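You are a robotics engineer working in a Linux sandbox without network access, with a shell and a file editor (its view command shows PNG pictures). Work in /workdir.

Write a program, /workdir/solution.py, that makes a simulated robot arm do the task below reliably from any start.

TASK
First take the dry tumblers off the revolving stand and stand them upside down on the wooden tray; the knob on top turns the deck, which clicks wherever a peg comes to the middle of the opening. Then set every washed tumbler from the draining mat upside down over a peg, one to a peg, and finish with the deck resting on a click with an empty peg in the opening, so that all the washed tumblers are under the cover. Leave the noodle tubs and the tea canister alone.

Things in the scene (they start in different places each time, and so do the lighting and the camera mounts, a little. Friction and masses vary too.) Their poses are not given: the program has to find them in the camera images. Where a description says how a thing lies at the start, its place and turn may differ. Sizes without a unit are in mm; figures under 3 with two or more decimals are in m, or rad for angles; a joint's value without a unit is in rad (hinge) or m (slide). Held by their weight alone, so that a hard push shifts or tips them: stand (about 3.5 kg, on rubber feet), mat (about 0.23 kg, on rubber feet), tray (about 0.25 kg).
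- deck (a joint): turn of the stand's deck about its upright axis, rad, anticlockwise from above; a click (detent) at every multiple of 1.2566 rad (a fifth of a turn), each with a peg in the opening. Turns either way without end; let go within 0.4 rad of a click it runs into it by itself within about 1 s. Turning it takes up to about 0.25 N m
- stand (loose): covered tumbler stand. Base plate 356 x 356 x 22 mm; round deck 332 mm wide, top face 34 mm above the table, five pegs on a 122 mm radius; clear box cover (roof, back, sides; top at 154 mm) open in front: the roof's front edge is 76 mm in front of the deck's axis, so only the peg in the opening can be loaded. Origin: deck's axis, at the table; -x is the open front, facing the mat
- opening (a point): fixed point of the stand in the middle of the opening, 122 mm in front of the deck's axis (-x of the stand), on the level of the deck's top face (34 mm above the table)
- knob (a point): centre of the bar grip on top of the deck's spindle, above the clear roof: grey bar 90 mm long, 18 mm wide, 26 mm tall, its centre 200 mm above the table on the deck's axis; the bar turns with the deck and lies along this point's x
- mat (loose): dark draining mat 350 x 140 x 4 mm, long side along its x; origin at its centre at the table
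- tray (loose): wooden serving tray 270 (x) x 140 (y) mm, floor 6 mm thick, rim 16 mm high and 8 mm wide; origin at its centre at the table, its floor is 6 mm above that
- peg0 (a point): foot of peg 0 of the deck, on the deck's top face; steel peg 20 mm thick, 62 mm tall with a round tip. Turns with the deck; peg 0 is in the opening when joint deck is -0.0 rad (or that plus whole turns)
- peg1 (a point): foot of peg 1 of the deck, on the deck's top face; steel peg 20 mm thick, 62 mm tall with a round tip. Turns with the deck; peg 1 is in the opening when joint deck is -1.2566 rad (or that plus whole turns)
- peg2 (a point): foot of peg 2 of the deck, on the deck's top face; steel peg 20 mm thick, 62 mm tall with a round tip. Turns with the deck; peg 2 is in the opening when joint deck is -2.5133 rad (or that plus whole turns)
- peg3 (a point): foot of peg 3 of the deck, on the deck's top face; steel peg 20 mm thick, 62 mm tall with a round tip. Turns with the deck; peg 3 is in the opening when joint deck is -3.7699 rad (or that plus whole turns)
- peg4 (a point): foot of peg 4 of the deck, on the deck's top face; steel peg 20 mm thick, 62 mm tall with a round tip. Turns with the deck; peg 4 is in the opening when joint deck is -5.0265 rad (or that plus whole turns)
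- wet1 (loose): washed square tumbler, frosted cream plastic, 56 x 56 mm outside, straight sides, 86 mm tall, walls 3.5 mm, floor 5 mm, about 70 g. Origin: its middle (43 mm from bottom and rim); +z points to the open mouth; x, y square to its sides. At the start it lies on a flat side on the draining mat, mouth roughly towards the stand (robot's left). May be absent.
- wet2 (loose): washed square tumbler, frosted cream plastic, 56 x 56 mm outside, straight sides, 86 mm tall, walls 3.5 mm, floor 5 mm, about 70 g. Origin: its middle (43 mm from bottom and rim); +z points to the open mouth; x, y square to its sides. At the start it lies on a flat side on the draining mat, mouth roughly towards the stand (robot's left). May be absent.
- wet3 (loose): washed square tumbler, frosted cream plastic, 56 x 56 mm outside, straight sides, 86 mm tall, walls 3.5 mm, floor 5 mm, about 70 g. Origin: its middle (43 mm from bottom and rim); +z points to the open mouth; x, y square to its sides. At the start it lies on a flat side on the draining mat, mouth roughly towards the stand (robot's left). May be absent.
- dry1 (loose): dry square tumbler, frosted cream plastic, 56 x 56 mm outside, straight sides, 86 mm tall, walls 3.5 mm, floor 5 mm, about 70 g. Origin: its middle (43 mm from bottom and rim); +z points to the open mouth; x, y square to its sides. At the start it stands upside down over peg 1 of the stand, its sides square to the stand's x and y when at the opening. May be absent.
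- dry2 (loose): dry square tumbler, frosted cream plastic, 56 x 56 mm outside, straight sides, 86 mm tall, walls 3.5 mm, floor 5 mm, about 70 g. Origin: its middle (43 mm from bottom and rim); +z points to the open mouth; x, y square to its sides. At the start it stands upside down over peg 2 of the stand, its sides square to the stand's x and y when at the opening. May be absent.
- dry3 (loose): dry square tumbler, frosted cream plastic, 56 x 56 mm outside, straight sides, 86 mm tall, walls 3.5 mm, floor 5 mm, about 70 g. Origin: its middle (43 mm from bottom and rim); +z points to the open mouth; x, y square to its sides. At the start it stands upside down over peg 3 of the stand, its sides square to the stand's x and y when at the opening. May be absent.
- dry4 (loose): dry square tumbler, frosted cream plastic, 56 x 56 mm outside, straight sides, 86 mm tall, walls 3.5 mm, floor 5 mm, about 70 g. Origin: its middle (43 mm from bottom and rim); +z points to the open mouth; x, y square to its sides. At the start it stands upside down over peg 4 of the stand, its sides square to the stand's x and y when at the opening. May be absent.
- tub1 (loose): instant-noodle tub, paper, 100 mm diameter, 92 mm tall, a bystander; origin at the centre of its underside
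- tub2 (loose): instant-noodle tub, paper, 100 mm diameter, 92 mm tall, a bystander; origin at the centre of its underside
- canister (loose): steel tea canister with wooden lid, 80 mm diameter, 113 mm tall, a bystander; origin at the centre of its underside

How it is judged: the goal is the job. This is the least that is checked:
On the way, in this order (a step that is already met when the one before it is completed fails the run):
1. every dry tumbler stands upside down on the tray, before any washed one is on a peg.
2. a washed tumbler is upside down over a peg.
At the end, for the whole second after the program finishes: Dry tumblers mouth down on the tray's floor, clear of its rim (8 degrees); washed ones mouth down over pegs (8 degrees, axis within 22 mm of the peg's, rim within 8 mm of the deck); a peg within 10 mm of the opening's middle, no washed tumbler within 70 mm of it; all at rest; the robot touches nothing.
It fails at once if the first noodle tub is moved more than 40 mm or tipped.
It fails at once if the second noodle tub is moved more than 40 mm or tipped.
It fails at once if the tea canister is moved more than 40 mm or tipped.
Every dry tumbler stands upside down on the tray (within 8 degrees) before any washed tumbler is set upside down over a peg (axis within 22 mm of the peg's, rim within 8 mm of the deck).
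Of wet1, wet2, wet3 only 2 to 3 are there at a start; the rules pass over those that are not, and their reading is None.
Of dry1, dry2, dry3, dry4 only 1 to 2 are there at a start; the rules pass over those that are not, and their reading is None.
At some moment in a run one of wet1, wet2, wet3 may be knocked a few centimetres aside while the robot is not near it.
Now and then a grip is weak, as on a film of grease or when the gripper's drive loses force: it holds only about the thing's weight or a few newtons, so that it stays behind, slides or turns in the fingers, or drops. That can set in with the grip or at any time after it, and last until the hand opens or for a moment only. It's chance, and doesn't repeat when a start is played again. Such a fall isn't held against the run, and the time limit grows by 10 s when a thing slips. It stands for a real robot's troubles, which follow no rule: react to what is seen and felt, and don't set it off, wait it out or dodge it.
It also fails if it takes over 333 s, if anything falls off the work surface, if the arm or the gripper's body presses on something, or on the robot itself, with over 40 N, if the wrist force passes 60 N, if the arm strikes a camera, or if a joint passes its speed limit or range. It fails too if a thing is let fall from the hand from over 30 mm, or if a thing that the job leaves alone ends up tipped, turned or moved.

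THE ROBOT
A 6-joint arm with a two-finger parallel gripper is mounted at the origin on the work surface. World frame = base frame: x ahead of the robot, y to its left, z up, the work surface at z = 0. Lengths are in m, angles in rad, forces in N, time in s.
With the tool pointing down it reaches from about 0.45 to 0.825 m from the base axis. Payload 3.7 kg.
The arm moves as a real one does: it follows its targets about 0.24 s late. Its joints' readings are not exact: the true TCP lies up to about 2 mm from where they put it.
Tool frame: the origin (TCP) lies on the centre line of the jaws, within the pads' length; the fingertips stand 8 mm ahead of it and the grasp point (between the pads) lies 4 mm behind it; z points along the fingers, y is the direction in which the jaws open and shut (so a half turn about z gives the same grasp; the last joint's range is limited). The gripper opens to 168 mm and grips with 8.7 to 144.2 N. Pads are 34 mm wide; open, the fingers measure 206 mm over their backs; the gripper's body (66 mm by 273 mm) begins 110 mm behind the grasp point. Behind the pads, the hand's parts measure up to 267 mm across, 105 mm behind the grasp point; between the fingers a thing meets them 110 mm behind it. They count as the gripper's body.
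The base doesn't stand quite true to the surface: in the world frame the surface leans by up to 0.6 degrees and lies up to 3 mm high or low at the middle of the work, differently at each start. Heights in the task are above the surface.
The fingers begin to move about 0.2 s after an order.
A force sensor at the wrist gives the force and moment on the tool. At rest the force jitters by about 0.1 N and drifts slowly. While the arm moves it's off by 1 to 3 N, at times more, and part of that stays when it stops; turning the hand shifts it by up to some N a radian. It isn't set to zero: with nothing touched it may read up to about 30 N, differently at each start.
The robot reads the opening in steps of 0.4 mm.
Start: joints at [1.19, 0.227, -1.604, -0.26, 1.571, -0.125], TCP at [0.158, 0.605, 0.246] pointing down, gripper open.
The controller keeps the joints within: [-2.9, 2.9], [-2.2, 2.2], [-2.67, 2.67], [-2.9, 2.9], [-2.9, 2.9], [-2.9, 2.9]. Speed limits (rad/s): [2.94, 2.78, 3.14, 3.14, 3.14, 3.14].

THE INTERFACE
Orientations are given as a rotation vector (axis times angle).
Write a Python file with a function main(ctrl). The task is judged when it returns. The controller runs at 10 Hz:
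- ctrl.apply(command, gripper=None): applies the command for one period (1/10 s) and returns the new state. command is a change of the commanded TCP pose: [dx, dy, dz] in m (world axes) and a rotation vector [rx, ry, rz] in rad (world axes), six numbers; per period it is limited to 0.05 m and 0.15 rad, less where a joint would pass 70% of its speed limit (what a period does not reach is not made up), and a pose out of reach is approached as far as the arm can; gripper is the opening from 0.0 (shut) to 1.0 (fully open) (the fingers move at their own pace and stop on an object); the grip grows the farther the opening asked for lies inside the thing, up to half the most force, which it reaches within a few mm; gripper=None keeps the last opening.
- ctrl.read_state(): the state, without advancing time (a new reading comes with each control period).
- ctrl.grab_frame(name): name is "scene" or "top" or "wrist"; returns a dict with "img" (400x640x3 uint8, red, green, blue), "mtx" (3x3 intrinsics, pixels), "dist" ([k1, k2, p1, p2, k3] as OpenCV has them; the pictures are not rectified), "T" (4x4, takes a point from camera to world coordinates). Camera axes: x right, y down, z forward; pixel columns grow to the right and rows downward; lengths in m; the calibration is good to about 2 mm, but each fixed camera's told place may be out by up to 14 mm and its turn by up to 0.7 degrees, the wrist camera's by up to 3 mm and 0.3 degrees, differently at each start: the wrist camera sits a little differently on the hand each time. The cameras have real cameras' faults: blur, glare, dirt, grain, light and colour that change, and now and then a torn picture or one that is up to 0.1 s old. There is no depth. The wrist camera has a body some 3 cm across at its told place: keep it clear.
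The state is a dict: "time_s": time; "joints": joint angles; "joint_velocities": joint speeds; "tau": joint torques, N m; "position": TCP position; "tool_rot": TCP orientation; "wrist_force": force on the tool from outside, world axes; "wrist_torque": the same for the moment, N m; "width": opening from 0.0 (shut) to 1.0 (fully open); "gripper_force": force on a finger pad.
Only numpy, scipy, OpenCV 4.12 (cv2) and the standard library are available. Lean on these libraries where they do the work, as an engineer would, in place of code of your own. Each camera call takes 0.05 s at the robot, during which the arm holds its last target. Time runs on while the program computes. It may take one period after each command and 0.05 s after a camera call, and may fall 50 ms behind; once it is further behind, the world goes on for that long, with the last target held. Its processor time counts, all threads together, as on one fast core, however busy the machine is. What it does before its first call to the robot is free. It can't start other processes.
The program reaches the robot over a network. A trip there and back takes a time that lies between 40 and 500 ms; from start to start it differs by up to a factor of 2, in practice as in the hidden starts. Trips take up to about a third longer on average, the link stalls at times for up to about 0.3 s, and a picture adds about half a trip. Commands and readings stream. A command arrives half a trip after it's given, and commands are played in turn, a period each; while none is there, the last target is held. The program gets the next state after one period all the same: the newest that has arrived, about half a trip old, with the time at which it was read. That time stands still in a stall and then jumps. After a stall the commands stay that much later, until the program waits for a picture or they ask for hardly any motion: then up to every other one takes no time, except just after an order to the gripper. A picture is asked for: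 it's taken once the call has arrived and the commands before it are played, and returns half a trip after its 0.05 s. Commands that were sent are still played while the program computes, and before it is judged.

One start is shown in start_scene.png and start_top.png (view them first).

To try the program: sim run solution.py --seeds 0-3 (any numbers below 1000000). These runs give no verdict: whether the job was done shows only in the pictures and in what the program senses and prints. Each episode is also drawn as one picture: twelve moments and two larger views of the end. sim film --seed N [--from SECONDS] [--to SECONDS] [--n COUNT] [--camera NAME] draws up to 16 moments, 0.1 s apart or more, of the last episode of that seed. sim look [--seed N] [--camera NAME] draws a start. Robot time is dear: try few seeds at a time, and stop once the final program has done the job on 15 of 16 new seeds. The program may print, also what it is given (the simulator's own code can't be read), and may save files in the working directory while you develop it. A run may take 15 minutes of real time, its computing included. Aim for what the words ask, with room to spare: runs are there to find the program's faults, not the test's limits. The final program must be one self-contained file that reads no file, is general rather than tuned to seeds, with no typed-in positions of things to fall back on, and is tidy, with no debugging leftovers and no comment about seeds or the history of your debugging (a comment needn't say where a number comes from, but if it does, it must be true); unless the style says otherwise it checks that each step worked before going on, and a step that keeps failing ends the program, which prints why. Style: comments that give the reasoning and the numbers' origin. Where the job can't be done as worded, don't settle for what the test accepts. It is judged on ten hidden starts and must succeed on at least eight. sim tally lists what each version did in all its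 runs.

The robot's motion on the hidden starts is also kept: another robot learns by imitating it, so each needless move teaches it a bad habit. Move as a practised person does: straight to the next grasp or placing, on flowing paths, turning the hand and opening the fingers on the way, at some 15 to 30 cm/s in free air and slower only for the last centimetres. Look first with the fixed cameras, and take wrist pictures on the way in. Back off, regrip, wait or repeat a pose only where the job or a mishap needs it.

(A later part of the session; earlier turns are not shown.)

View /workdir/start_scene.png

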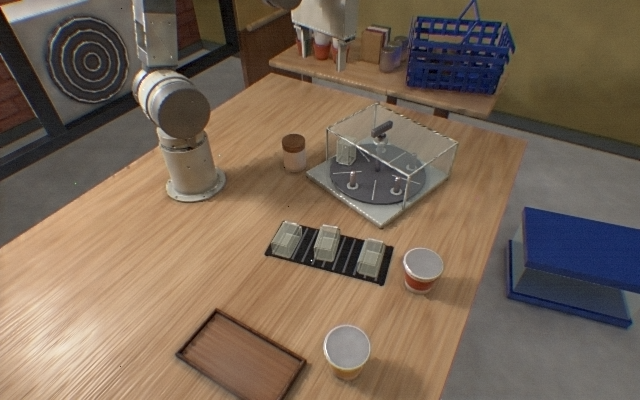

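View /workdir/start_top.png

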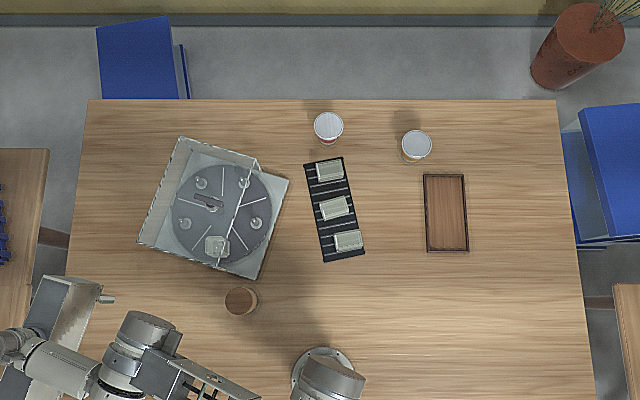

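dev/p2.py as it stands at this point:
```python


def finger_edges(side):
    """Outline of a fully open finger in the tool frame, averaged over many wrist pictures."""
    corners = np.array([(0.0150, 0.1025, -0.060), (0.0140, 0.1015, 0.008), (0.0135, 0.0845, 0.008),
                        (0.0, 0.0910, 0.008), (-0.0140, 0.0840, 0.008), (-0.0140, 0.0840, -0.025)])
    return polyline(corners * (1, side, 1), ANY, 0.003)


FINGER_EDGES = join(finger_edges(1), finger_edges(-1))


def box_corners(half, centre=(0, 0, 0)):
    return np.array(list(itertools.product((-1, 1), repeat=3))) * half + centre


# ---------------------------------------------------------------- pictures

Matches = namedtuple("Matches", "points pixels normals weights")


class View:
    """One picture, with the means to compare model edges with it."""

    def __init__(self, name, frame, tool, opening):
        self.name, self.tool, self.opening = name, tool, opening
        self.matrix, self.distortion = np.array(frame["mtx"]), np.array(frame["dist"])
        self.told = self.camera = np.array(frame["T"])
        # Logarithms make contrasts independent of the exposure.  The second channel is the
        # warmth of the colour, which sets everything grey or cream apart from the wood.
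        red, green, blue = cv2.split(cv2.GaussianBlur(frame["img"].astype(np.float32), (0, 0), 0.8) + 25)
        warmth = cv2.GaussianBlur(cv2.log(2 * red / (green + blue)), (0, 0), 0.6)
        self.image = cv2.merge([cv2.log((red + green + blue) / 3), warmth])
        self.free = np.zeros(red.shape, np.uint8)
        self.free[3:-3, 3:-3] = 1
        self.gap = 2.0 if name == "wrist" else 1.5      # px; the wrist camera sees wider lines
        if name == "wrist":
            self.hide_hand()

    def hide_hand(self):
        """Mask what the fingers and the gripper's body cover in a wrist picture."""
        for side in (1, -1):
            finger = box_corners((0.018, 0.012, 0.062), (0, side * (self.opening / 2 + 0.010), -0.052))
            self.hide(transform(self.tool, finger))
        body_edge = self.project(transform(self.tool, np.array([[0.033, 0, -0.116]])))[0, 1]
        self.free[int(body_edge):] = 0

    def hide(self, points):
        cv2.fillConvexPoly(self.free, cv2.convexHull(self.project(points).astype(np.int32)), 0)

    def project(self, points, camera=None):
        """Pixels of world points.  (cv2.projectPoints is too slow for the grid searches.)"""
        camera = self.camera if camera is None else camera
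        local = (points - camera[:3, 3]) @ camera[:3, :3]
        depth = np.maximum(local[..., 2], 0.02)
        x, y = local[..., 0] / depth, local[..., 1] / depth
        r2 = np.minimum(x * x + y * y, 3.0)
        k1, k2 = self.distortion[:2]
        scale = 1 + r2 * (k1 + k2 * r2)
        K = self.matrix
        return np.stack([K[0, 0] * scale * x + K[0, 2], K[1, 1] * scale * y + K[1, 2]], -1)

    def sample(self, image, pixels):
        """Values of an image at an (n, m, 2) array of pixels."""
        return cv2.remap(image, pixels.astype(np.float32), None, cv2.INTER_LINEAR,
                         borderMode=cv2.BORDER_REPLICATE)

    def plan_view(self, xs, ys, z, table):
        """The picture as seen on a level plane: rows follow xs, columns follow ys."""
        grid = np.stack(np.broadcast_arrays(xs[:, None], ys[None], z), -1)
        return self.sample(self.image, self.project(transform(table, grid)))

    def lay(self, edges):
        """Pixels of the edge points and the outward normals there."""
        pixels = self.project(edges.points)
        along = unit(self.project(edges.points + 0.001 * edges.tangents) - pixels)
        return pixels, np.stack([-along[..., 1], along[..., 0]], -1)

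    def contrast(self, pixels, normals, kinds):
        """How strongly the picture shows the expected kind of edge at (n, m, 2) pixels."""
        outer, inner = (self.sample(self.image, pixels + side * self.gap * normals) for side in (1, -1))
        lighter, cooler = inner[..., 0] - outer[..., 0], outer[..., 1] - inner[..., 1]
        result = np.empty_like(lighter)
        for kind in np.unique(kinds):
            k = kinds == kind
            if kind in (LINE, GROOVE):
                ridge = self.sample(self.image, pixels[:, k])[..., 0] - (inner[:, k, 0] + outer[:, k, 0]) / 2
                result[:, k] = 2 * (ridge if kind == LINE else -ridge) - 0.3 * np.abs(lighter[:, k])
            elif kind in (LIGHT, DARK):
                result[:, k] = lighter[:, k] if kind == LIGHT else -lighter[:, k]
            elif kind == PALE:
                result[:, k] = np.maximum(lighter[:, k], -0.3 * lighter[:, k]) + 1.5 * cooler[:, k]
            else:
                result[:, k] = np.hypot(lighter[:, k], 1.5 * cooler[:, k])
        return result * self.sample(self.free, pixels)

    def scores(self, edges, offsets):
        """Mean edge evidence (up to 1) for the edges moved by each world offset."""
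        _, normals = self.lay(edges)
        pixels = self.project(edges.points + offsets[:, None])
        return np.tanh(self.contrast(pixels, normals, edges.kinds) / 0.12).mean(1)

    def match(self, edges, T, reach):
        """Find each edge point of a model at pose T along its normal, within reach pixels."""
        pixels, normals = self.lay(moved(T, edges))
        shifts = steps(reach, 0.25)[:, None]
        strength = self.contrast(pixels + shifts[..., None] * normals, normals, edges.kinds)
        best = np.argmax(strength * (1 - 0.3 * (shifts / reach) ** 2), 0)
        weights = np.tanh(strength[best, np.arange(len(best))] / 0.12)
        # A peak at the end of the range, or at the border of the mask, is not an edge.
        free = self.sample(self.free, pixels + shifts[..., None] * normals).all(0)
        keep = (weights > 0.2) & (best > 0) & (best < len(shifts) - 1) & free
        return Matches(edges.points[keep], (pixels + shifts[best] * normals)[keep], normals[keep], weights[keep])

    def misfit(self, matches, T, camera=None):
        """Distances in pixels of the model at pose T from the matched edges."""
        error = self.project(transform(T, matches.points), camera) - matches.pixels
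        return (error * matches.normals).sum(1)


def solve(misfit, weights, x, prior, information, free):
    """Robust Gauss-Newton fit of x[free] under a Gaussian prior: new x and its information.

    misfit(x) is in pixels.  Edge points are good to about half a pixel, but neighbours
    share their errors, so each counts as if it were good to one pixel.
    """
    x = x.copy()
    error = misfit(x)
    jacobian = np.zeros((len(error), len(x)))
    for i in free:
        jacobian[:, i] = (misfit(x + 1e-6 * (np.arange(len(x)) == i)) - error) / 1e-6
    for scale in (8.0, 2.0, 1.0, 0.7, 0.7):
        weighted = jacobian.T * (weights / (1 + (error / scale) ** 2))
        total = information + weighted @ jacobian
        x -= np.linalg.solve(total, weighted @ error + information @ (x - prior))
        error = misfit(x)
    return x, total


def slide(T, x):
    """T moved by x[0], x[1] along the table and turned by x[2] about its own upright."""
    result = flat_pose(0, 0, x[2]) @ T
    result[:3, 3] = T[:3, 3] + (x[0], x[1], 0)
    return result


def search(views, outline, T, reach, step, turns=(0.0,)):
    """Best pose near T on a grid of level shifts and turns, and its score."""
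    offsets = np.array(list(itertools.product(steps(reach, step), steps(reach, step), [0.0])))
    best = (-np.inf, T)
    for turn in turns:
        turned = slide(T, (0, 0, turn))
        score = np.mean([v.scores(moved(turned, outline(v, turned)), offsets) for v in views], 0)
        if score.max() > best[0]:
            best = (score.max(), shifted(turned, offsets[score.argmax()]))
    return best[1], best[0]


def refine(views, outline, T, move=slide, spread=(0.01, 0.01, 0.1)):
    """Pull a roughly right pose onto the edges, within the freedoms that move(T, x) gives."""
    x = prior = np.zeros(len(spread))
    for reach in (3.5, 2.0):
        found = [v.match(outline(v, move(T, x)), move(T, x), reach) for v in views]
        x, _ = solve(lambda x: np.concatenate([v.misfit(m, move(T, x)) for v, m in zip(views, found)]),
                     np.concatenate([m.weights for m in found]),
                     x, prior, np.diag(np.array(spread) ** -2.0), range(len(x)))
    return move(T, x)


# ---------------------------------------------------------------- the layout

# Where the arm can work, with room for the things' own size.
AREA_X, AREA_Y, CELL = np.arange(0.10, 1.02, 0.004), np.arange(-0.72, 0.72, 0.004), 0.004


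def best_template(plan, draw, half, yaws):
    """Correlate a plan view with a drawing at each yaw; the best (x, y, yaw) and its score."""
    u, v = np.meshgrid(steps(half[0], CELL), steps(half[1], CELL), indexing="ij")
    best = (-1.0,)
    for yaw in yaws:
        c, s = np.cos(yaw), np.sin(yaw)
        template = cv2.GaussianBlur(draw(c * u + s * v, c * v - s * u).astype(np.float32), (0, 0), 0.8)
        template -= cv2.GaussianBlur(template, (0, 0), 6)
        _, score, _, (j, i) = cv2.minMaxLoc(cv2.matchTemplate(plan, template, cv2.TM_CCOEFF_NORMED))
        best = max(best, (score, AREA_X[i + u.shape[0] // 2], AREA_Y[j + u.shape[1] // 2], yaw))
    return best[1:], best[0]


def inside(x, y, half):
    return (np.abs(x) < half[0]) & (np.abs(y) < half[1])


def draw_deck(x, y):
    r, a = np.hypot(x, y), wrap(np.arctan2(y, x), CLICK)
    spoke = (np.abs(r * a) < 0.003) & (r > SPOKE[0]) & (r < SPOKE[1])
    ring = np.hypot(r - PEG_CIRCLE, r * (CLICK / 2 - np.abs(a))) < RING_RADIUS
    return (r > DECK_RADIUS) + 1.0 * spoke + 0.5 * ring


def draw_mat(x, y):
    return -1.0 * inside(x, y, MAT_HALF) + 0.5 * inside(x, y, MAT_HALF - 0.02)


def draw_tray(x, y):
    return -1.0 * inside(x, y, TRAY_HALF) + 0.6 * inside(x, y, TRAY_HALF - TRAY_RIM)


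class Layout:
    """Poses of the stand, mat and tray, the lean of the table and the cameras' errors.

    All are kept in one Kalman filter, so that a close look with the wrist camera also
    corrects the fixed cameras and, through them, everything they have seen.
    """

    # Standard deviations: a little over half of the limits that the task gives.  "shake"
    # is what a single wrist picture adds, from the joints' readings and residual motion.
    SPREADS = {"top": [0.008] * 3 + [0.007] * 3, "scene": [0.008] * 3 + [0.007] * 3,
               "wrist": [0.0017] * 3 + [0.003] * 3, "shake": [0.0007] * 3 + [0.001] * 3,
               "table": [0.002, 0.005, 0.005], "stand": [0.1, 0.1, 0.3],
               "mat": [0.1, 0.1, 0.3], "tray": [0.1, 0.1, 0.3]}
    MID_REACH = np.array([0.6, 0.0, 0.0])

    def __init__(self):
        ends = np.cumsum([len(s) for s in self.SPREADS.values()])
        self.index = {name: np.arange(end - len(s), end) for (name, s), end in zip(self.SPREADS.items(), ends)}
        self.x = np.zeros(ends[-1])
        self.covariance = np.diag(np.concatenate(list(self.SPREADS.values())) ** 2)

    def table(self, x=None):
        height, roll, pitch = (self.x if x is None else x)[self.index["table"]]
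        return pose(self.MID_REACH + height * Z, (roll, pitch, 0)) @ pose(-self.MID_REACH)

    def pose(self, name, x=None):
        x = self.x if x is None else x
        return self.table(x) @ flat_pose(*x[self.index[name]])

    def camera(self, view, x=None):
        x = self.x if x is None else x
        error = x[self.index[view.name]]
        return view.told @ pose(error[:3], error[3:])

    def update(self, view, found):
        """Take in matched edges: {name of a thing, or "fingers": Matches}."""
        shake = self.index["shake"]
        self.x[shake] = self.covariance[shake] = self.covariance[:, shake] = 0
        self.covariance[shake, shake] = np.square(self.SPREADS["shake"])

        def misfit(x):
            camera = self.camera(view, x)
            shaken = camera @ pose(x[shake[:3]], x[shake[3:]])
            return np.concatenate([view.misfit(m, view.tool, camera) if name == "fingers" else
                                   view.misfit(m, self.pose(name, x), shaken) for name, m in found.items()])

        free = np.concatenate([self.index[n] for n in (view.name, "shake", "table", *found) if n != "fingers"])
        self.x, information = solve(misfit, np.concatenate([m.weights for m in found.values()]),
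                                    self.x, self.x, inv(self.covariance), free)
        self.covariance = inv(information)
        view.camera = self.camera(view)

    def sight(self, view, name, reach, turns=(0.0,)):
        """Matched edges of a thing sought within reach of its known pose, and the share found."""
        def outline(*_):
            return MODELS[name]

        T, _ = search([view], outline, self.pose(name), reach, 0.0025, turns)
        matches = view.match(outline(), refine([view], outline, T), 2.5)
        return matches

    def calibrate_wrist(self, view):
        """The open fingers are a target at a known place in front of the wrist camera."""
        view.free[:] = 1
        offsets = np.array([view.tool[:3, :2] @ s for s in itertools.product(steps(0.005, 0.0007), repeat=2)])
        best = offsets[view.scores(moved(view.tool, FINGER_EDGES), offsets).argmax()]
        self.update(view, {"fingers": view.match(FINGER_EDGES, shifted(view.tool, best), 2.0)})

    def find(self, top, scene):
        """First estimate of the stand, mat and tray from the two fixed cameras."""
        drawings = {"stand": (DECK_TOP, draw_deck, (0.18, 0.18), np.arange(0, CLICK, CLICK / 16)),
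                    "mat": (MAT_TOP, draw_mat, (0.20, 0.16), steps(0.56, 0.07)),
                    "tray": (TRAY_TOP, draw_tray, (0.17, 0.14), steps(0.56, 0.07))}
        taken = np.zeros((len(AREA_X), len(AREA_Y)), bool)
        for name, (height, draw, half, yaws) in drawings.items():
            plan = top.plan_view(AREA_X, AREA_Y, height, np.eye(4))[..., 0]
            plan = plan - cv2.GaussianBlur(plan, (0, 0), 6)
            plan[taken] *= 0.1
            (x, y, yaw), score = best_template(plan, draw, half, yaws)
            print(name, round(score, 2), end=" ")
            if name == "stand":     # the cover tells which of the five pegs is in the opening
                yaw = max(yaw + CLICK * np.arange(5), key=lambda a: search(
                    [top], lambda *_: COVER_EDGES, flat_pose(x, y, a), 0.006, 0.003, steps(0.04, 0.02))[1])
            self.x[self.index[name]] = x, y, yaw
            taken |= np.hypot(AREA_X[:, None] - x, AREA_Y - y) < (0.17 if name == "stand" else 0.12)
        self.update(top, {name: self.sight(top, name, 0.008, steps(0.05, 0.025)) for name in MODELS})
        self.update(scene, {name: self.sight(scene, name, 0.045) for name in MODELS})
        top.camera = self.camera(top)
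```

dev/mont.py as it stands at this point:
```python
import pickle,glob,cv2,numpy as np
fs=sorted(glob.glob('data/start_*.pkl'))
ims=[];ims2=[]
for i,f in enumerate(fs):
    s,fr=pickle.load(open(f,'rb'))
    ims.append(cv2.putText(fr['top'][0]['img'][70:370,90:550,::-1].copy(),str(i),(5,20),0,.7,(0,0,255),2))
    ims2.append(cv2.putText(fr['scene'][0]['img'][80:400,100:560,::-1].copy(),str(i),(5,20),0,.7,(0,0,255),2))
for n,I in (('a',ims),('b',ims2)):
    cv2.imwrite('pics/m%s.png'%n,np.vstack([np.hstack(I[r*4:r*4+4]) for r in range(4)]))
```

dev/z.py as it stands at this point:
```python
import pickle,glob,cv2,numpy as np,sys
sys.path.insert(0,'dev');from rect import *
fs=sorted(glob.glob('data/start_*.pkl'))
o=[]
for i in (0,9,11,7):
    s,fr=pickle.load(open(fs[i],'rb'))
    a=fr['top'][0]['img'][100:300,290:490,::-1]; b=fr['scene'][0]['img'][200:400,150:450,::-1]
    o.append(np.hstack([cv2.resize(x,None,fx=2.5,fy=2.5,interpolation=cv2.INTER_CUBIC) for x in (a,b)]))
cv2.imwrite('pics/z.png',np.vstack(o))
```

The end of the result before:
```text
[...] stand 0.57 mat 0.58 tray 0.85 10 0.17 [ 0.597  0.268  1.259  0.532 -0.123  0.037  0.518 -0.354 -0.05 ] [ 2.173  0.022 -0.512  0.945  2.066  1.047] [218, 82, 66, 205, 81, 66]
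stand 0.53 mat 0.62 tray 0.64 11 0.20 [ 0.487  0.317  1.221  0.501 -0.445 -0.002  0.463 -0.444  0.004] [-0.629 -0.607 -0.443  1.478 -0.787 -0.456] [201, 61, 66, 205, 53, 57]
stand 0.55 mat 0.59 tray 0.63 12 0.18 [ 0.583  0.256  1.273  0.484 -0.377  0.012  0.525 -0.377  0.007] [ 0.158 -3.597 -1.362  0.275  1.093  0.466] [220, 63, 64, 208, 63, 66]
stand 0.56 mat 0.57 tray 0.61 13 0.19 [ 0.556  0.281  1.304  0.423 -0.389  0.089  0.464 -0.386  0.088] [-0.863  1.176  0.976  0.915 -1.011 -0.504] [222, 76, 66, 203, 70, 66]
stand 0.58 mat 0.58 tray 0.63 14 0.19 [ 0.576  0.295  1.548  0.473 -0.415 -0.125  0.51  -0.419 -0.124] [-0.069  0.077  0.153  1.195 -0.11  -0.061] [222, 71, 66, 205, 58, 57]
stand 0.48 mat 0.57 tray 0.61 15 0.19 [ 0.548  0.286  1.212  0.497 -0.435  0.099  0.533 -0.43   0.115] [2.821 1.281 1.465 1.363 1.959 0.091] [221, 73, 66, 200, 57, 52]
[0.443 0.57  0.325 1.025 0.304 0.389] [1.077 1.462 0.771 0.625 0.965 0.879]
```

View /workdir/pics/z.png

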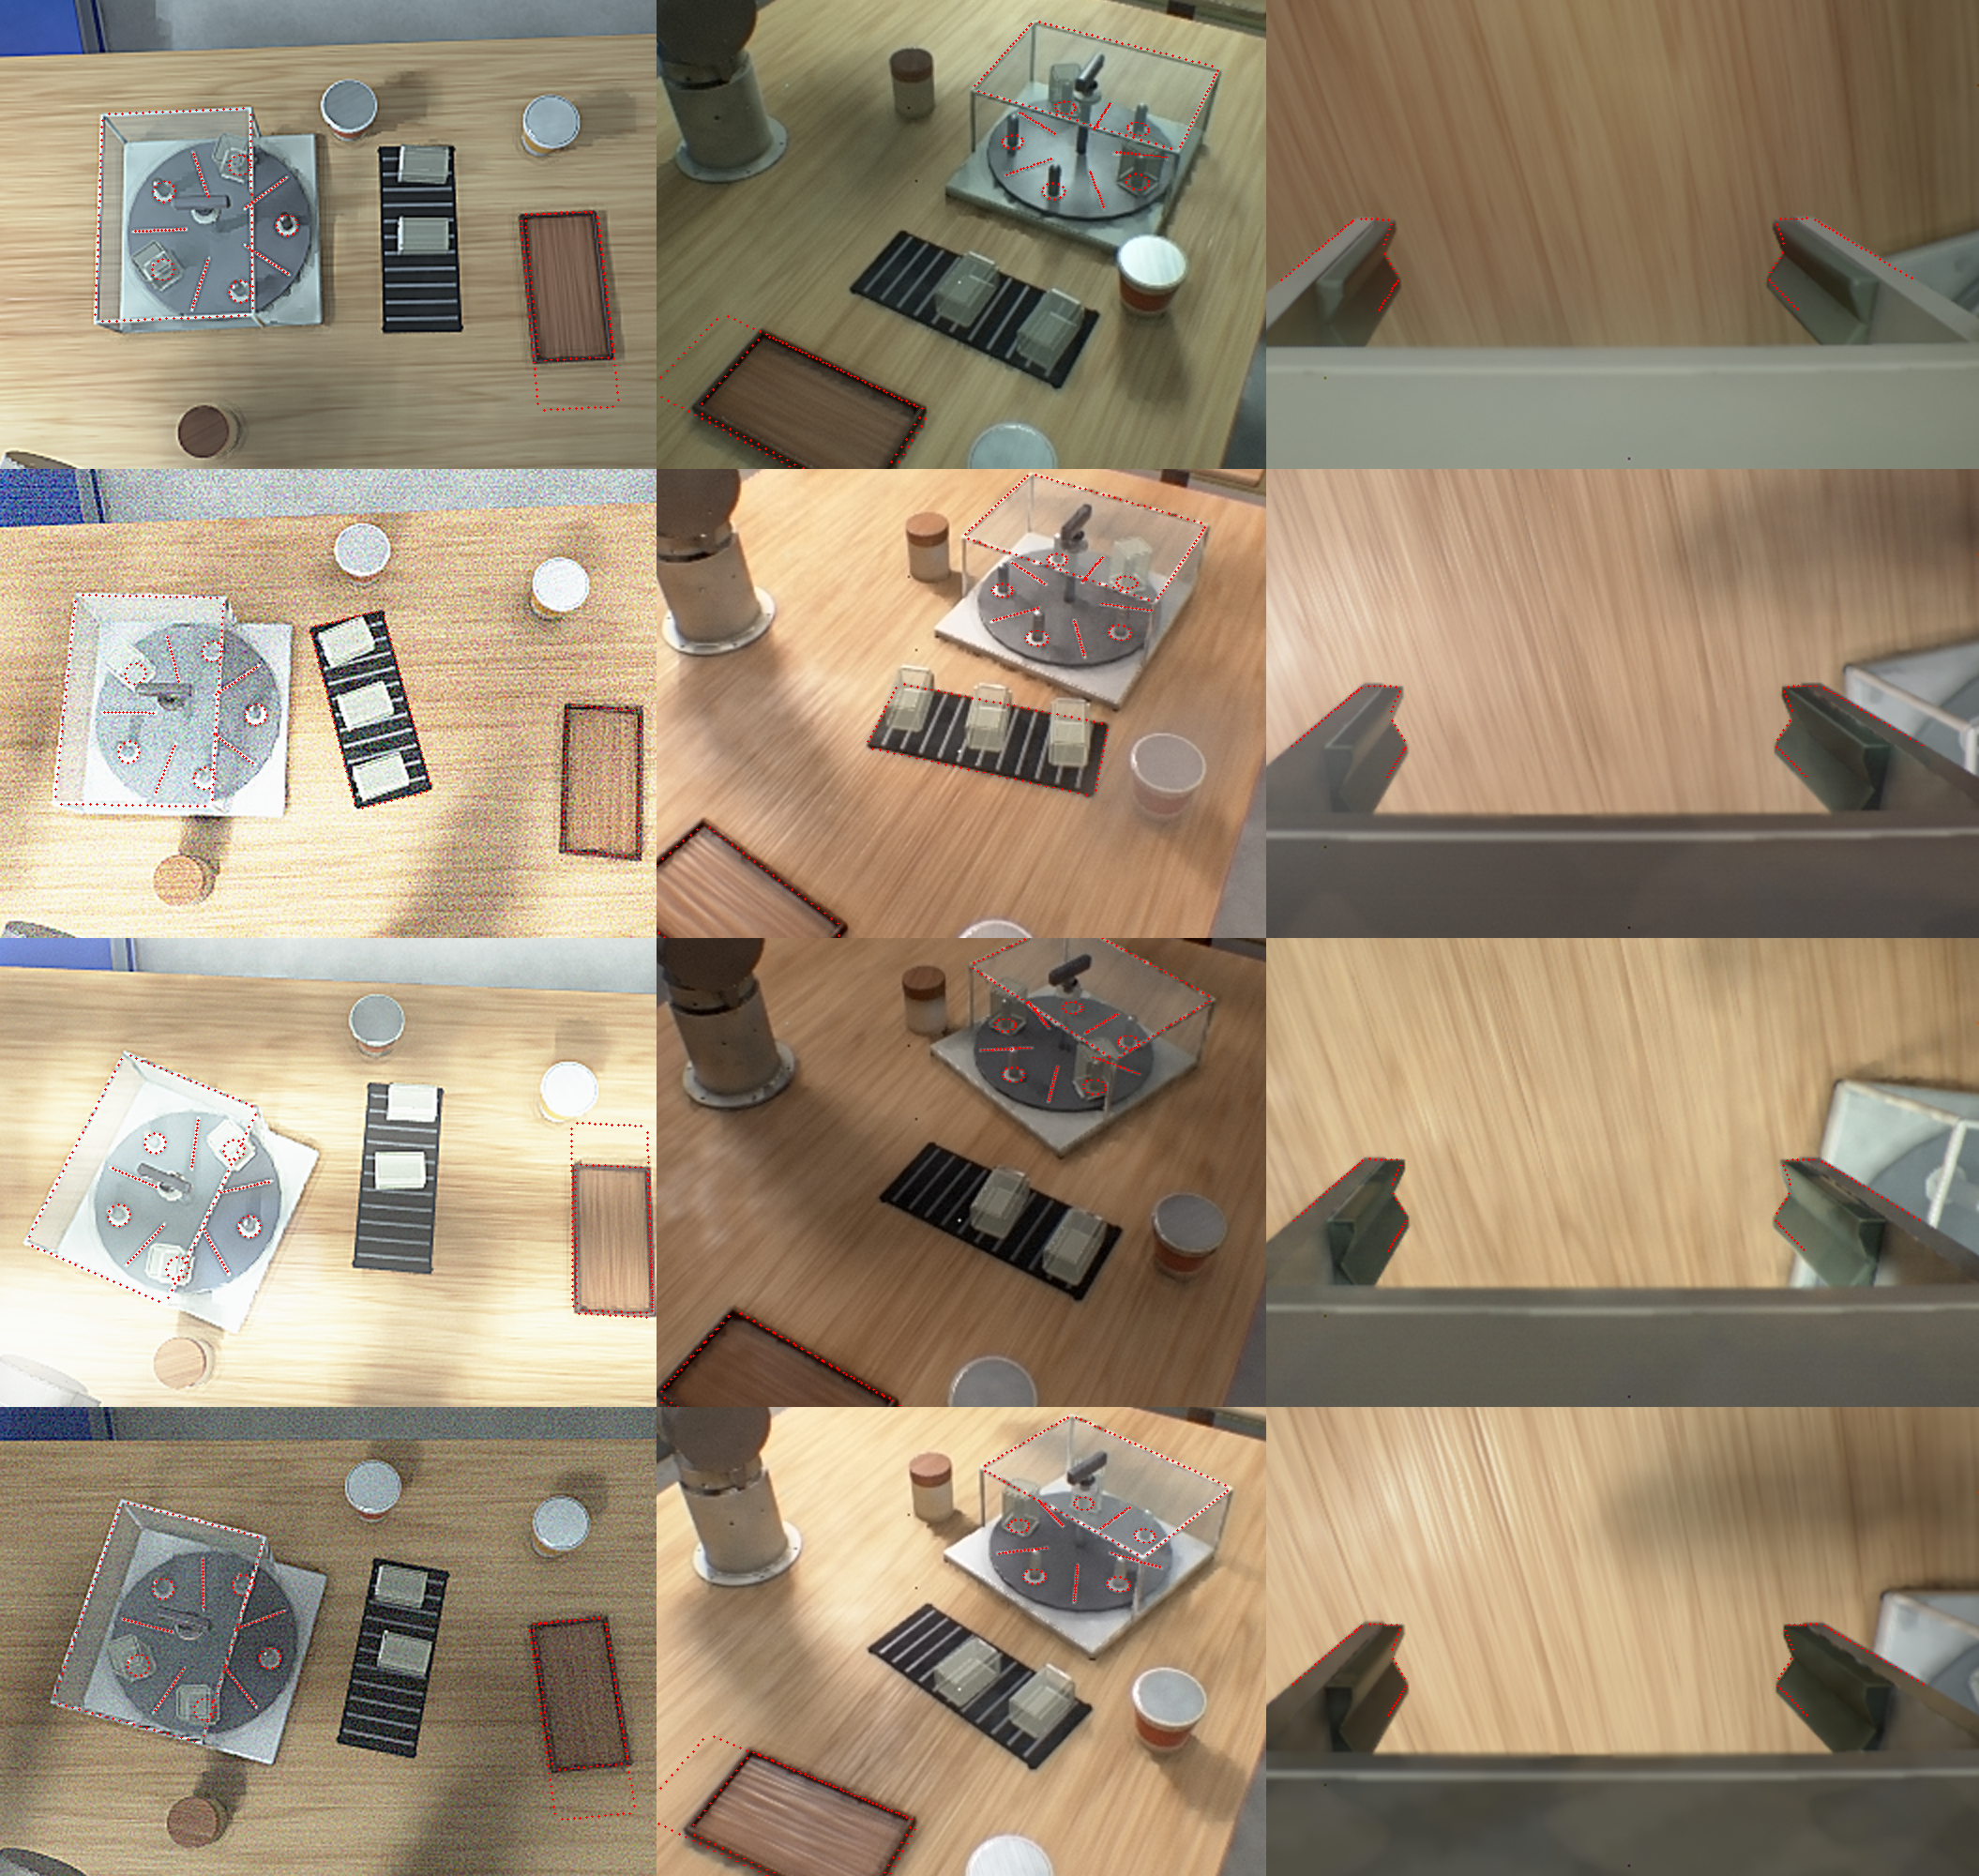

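```bash
cd /workdir; python3 - <<'E'
s=open('dev/p2.py').read()
s=s.replace('''        drawings = {"stand": (DECK_TOP, draw_deck, (0.18, 0.18), np.arange(0, CLICK, CLICK / 16)),
                    "mat": (MAT_TOP, draw_mat, (0.20, 0.16), steps(0.56, 0.07)),
                    "tray": (TRAY_TOP, draw_tray, (0.17, 0.14), steps(0.56, 0.07))}
''','''        # Height, drawing, its half size, symmetry, and the weight of warmth beside brightness:
        # mat and tray are both dark, but only the mat is colourless.
        drawings = {"stand": (DECK_TOP, draw_deck, 0.18, CLICK, 0),
                    "mat": (MAT_TOP, draw_mat, 0.20, np.pi, 2.5),
                    "tray": (TRAY_TOP, draw_tray, 0.16, np.pi, 0)}
''').replace('(height, draw, half, yaws) in','(height, draw, half, period, warmth) in').replace('np.eye(4))[..., 0]','np.eye(4)) @ np.float32([1, warmth])').replace('best_template(plan, draw, half, yaws)\n            print','best_template(plan, draw, half, steps(period / 2, 0.08))\n            print').replace('steps(half[0], CELL), steps(half[1], CELL)','steps(half, CELL), steps(half, CELL)')
open('dev/p2.py','w').write(s)
E
cat > dev/t2.py <<'E'
import pickle,glob,time,sys
exec(open('dev/p1.py').read()+open('dev/p2.py').read())
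np.set_printoptions(precision=4,suppress=True,linewidth=170)
fs=sorted(glob.glob('data/start_*.pkl'))
C=np.array([(0.0150, 0.1025, -0.060), (0.0140, 0.1015, 0.008), (0.0135, 0.0845, 0.008),(0.0, 0.0910, 0.008), (-0.0140, 0.0840, 0.008), (-0.0140, 0.0840, -0.025)])
C0=C.copy()
N=[max(2,round(np.linalg.norm(b-a)/.003)) for a,b in zip(C,C[1:])]
def ed(C):
    ps=[]
    for sd in (1,-1):
        c=C*(1,sd,1)
        for a,b,n in zip(c,c[1:],N): ps.append(polyline([a,b],ANY,np.linalg.norm(b-a)/n))
    return join(*ps)
Vs=[]
for f in fs:
    s,fr=pickle.load(open(f,'rb'));tool=pose(s['position'],s['tool_rot']);v=View('wrist',fr['wrist'][0],tool,.168);L=Layout();L.calibrate_wrist(v);Vs.append(v)
x=np.zeros(12+6*16)
for it in range(4):
    E=ed(C);M=[]
    for v in Vs:
        m=v.match(E,v.tool,3.0 if it<2 else 2);idx=[np.argmin(np.linalg.norm(E.points-p,axis=1)) for p in m.points];M.append((m,idx))
    def f(x):
        c=C0.copy();c[:,:2]+=x[:12].reshape(6,2);P=ed(c).points;r=[x[:12]/.004,(x[12:].reshape(16,6)/Layout.SPREADS['wrist']).ravel()]
        for v,(m,idx),e in zip(Vs,M,x[12:].reshape(16,6)): r.append(v.misfit(m._replace(points=P[idx]),v.tool,v.told@pose(e[:3],e[3:]))*m.weights)
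        return np.concatenate(r)
    r=least_squares(f,x,loss='soft_l1',x_scale=1e-3);x=r.x;C=C0.copy();C[:,:2]+=x[:12].reshape(6,2)
    for v,e in zip(Vs,x[12:].reshape(16,6)): v.camera=v.told@pose(e[:3],e[3:])
    print(np.median(np.abs(r.fun[108:])))
print(C,x[12:].reshape(16,6).mean(0),x[12:].reshape(16,6).std(0))
E
OMP_NUM_THREADS=1 python3 dev/t2.py
```

```text
0.1730826541695596
0.1385805161318815
0.113396595194319
0.07539183044741538
[[ 0.0166  0.1017 -0.06  ]
 [ 0.0154  0.101   0.008 ]
 [ 0.0132  0.0834  0.008 ]
 [-0.0019  0.0901  0.008 ]
 [-0.0158  0.0833  0.008 ]
 [-0.0159  0.0832 -0.025 ]] [ 0.0005 -0.0002 -0.0001 -0.0004  0.0002  0.0003] [0.0011 0.0019 0.0012 0.0024 0.001  0.0015]
```

```bash
cd /workdir; python3 - <<'E'
s=open('dev/p2.py').read()
s=s.replace('''[(0.0150, 0.1025, -0.060), (0.0140, 0.1015, 0.008), (0.0135, 0.0845, 0.008),
                        (0.0, 0.0910, 0.008), (-0.0140, 0.0840, 0.008), (-0.0140, 0.0840, -0.025)]''','''[(0.0166, 0.1017, -0.060), (0.0154, 0.1010, 0.008), (0.0132, 0.0834, 0.008),
                        (-0.0019, 0.0901, 0.008), (-0.0158, 0.0833, 0.008), (-0.0159, 0.0832, -0.025)]''')
s=s.replace('''            print(name, round(score, 2), end=" ")\n''','')
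s=s.replace('''# ---------------------------------------------------------------- pictures
''','''def box_edges(half, spacing):
    """Edge points of a box, with the outward normals of the faces to their left and right."""
    parts, left, right = [], [], []
    for a, b in ((X, Y), (Y, Z), (Z, X)):
        for first, second in itertools.product((a, -a), (b, -b)):
            along = np.cross(first, second)
            parts.append(polyline([(first + second + end * along) * half for end in (-1, 1)], ANY, spacing))
            left += [first] * len(parts[-1].kinds)
            right += [second] * len(parts[-1].kinds)
    return join(*parts), np.array(left), np.array(right)


TUMBLER_EDGES = box_edges(TUMBLER_HALF, 0.008)


def tumbler_outline(view, T):
    """Silhouette of a tumbler at pose T as the view sees it, in the tumbler's frame."""
    edges, left, right = TUMBLER_EDGES
    to_camera = (view.camera[:3, 3] - T[:3, 3]) @ T[:3, :3] - edges.points
    sees_left, sees_right = (left * to_camera).sum(1) > 0, (right * to_camera).sum(1) > 0
    rim = sees_left != sees_right
    return Edges(edges.points[rim], (edges.tangents * np.where(sees_left, 1, -1)[:, None])[rim],
                 np.full(rim.sum(), PALE))


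def lying(x, y, yaw, floor):
    """A tumbler on its side with its mouth towards yaw."""
    return flat_pose(x, y, yaw, floor + TUMBLER_HALF[0]) @ pose(rotvec=np.pi / 2 * Y)


UPSIDE_DOWN = pose(TUMBLER_HALF[2] * Z, np.pi * X)      # on a surface at the origin


# ---------------------------------------------------------------- pictures
''')
open('dev/p2.py','w').write(s)
E
cat > dev/t3.py <<'E'
import pickle,glob,time,sys
exec(open('dev/p1.py').read()+open('dev/p2.py').read())
np.set_printoptions(precision=2,suppress=True,linewidth=190)
fs=sorted(glob.glob('data/start_*.pkl'));o=[]
for i,f in enumerate(fs):
    s,fr=pickle.load(open(f,'rb'));tool=pose(s['position'],s['tool_rot'])
    t=time.time();V={n:View(n,fr[n][0],tool,.168) for n in fr}
    L=Layout();L.calibrate_wrist(V['wrist']);L.find(V['top'],V['scene']);t=time.time()-t
    dry=np.array([[search([V[n]],tumbler_outline,L.pose('stand')@peg_foot(k)@UPSIDE_DOWN,.004,.002)[1] for k in range(5)] for n in ('top','scene')])
    M=L.pose('mat');M=M@flat_pose(0,0,0 if M[0,0]>0 else np.pi)
    wet=[search([V['top'],V['scene']],tumbler_outline,M@lying(x,0,np.pi/2,.004),.04,.004,steps(.3,.1)) for x in (-.115,0,.115)]
    print(i,'%.2f'%t,L.x[-9:],*dry,np.array([w[1] for w in wet]),[np.round((inv(M)@w[0])[:2,3]*1e3) for w in wet if w[1]>.5])
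E
OMP_NUM_THREADS=1 python3 dev/t3.py
```

```text
0 0.29 [ 0.59  0.25  1.58  0.57 -0.11 -0.02  0.47 -0.36  0.01] [0.18 0.51 0.18 0.14 0.46] [0.54 0.39 0.21 0.6  0.4 ] [0.82 0.96 0.94] [array([-119.,  -20.]), array([-8., -0.]), array([127.,  -8.])]
1 0.25 [ 0.54  0.28  1.19  0.56 -0.06  0.12  0.49 -0.36 -0.16] [0.22 0.74 0.21 0.23 0.73] [0.23 0.72 0.37 0.44 0.72] [0.99 0.96 0.99] [array([-117.,  -20.]), array([4., 3.]), array([117., -16.])]
2 0.25 [ 0.59  0.23  1.23  0.56 -0.14 -0.24  0.46 -0.4  -0.01] [0.16 0.83 0.24 0.3  0.34] [0.21 0.62 0.33 0.41 0.29] [0.81 0.99 0.98] [array([-94., -20.]), array([ 8., 18.]), array([127.,  19.])]
3 0.24 [ 0.49  0.29  1.44  0.58 -0.03  0.05  0.56 -0.38  0.01] [0.13 0.4  0.21 0.25 0.77] [0.26 0.34 0.25 0.43 0.64] [1.   0.98 0.98] [array([-127.,    5.]), array([-4.,  8.]), array([112.,  20.])]
4 0.24 [ 0.53  0.29  1.24  0.56 -0.05 -0.11  0.49 -0.33 -0.11] [0.11 0.48 0.27 0.28 0.82] [0.28 0.31 0.27 0.43 0.69] [1.   0.99 0.82] [array([-128.,   11.]), array([7., 9.]), array([126., -27.])]
5 0.25 [ 0.58  0.23  1.31  0.58 -0.13 -0.22  0.42 -0.34 -0.08] [0.12 0.36 0.19 0.24 0.41] [0.22 0.36 0.3  0.42 0.55] [0.89 0.95 0.98] [array([-129.,   26.]), array([0., 0.]), array([125., -10.])]
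6 0.25 [ 0.54  0.32  1.29  0.54 -0.11 -0.04  0.55 -0.38 -0.07] [0.14 0.82 0.63 0.25 0.27] [0.28 0.85 0.59 0.44 0.33] [0.96 0.97 0.97] [array([-131.,   -1.]), array([ 7., 16.]), array([120., -16.])]
7 0.25 [ 0.53  0.26  1.51  0.55 -0.04 -0.02  0.44 -0.4  -0.08] [0.18 0.77 0.15 0.22 0.28] [0.22 0.78 0.25 0.37 0.27] [0.96 0.84 0.98] [array([-131.,  -12.]), array([-28., -20.]), array([131., -16.])]
8 0.26 [ 0.54  0.28  1.36  0.56 -0.07 -0.11  0.54 -0.4   0.11] [0.18 0.4  0.49 0.42 0.33] [0.27 0.5  0.58 0.62 0.3 ] [0.89 0.83 0.98] [array([-137.,   22.]), array([-34., -16.]), array([129., -15.])]
9 0.25 [ 0.57  0.31  1.51  0.57 -0.02  0.21  0.42 -0.42 -0.13] [0.3  0.33 0.39 0.35 0.42] [0.28 0.26 0.69 0.33 0.38] [0.9  0.94 0.98] [array([-131.,   20.]), array([-5., 13.]), array([122.,  15.])]
10 0.25 [ 0.6   0.27  1.26  0.53 -0.12  0.04  0.52 -0.35 -0.05] [0.16 0.37 0.67 0.27 0.26] [0.19 0.43 0.71 0.39 0.29] [0.88 0.97 0.98] [array([-116.,  -20.]), array([-8., 12.]), array([120.,  16.])]
11 0.25 [ 0.48  0.32  1.22  0.56 -0.06 -0.04  0.46 -0.45  0.  ] [0.17 0.43 0.17 0.23 0.48] [0.23 0.65 0.33 0.39 0.65] [0.8  0.99 0.99] [array([-94., -19.]), array([4., 0.]), array([131., -11.])]
12 0.24 [ 0.58  0.25  1.28  0.59 -0.07 -0.01  0.53 -0.38  0.01] [0.19 0.71 0.23 0.35 0.85] [0.14 0.42 0.26 0.42 0.43] [0.93 0.79 0.96] [array([-131.,   -8.]), array([ -4., -24.]), array([127.,  20.])]
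13 0.24 [ 0.56  0.28  1.31  0.53 -0.06 -0.2   0.47 -0.39  0.09] [0.16 0.38 0.29 0.42 0.63] [0.24 0.42 0.31 0.54 0.64] [0.83 0.99 0.97] [array([-94., -24.]), array([ -1., -16.]), array([120.,  13.])]
14 0.25 [ 0.58  0.29  1.55  0.54 -0.08  0.09  0.51 -0.42 -0.13] [0.15 0.42 0.18 0.31 0.52] [0.29 0.33 0.29 0.31 0.55] [0.87 0.94 0.97] [array([-118.,    8.]), array([-7.,  9.]), array([125.,  19.])]
15 0.25 [ 0.55  0.28  1.21  0.54 -0.13 -0.07  0.53 -0.44  0.1 ] [0.24 0.55 0.53 0.28 0.29] [0.27 0.3  0.47 0.48 0.27] [0.94 0.96 0.9 ] [array([-121.,   24.]), array([ -3., -12.]), array([118.,  20.])]
```

```bash
cd /workdir; cat > dev/t3.py <<'E'
import pickle,glob,time,sys
exec(open('dev/p1.py').read()+open('dev/p2.py').read())
np.set_printoptions(precision=2,suppress=True,linewidth=220)
fs=sorted(glob.glob('data/start_*.pkl'));o=[]
CORE=np.array(list(itertools.product(steps(.02,.01),steps(.02,.01),steps(.036,.012))))
for i,f in enumerate(fs):
    s,fr=pickle.load(open(f,'rb'));tool=pose(s['position'],s['tool_rot'])
    V={n:View(n,fr[n][0],tool,.168) for n in fr}
    L=Layout();L.calibrate_wrist(V['wrist']);L.find(V['top'],V['scene'])
    out=[];r=[]
    for n in ('top','scene'):
        v=V[n];lg=np.log(cv2.GaussianBlur(fr[n][0]['img'].astype('f4'),(0,0),1.2)+25)
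        I=np.dstack([lg.mean(2),lg[...,1]-lg[...,2],lg[...,0]-lg[...,1]])
        S=L.pose('stand')
        deck=np.median(v.sample(I,v.project(transform(S,circle(Z*DECK_TOP,.07,0,60).points))[None])[0],0)
        a=np.array([np.median(v.sample(I,v.project(transform(S@peg_foot(k)@UPSIDE_DOWN,CORE))[None])[0],0)-deck for k in range(5)])
        out+= [a[:,0],a[:,1]]
        g=(I[...,1]-deck[1])-1.0*(I[...,2]-deck[2])
        r.append(np.clip(128+g*800,0,255).astype('u1')[90:370,130:530])
    print(i,*out)
    o.append(np.hstack(r))
cv2.imwrite('pics/z.png',np.vstack([np.hstack(o[k:k+2]) for k in range(0,12,2)]))
E
OMP_NUM_THREADS=1 python3 dev/t3.py
```

View /workdir/pics/z.png

```text
0 [-0.26  0.1   0.03  0.16  0.03] [0.02 0.06 0.02 0.06 0.02] [ 0.18 -0.43  0.04 -0.18 -0.08] [-0.01  0.06  0.06  0.05 -0.  ]
1 [-0.07  0.2  -0.01  0.    0.18] [-0.    0.04 -0.   -0.    0.03] [-0.17  0.12  0.06  0.02  0.03] [-0.01  0.06  0.    0.02  0.07]
2 [-0.2   0.2  -0.01  0.04  0.07] [-0.    0.06  0.    0.    0.  ] [-0.25  0.06  0.1  -0.06 -0.05] [-0.01  0.08  0.01  0.03  0.01]
3 [-0.21 -0.03  0.04  0.02  0.23] [0.   0.02 0.01 0.01 0.05] [-0.03 -0.    0.29  0.17  0.06] [0.01 0.01 0.04 0.06 0.08]
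4 [-0.15  0.04  0.05  0.04  0.24] [0.01 0.01 0.01 0.   0.04] [-0.08 -0.05  0.25  0.17  0.07] [0.   0.   0.01 0.02 0.07]
5 [-0.25  0.02  0.04  0.02  0.28] [0.   0.   0.01 0.01 0.04] [-0.11 -0.11  0.18  0.04  0.04] [-0.   -0.02  0.02  0.04  0.07]
6 [-0.17  0.29  0.27  0.05  0.05] [0.   0.04 0.04 0.   0.  ] [-0.06  0.25  0.35  0.07  0.13] [-0.    0.06  0.04  0.02  0.04]
7 [-0.06  0.2   0.03  0.02 -0.02] [-0.01  0.05  0.01  0.01  0.01] [-0.04  0.23  0.25  0.22  0.02] [-0.01  0.08  0.04  0.05  0.02]
8 [-0.04 -0.01  0.09  0.15  0.04] [-0.    0.01  0.06  0.06  0.  ] [-0.01  0.01  0.17  0.09  0.  ] [0.   0.   0.08 0.05 0.02]
9 [-0.15 -0.06  0.14  0.06  0.08] [-0.    0.    0.03  0.    0.  ] [ 0.   -0.12  0.24  0.21  0.18] [0.   0.01 0.06 0.03 0.  ]
10 [-0.09  0.03  0.24  0.04  0.04] [-0.01  0.    0.05  0.    0.  ] [-0.01 -0.03  0.4   0.08  0.09] [ 0.   -0.    0.07  0.04  0.02]
11 [-0.08  0.28  0.21  0.02  0.24] [-0.04  0.02  0.01  0.01  0.02] [-0.13 -0.01  0.12  0.04 -0.05] [-0.    0.08  0.02  0.04  0.08]
12 [-0.24  0.26  0.14  0.12  0.3 ] [0.01 0.05 0.01 0.   0.04] [-0.01  0.    0.27  0.07  0.06] [0.   0.03 0.01 0.02 0.04]
13 [-0.2   0.02  0.07  0.23  0.26] [0.01 0.02 0.01 0.05 0.04] [-0.01  0.11  0.33  0.22  0.17] [0.02 0.01 0.03 0.04 0.09]
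14 [-0.25 -0.17 -0.11  0.08  0.24] [0.   0.   0.   0.   0.05] [-0.15 -0.09  0.33  0.42  0.15] [ 0.01 -0.02  0.04  0.04  0.07]
15 [-0.12  0.17  0.17 -0.01 -0.01] [-0.    0.05  0.05  0.01  0.  ] [-0.09 -0.15  0.07  0.   -0.12] [-0.    0.06  0.05  0.02  0.04]
```

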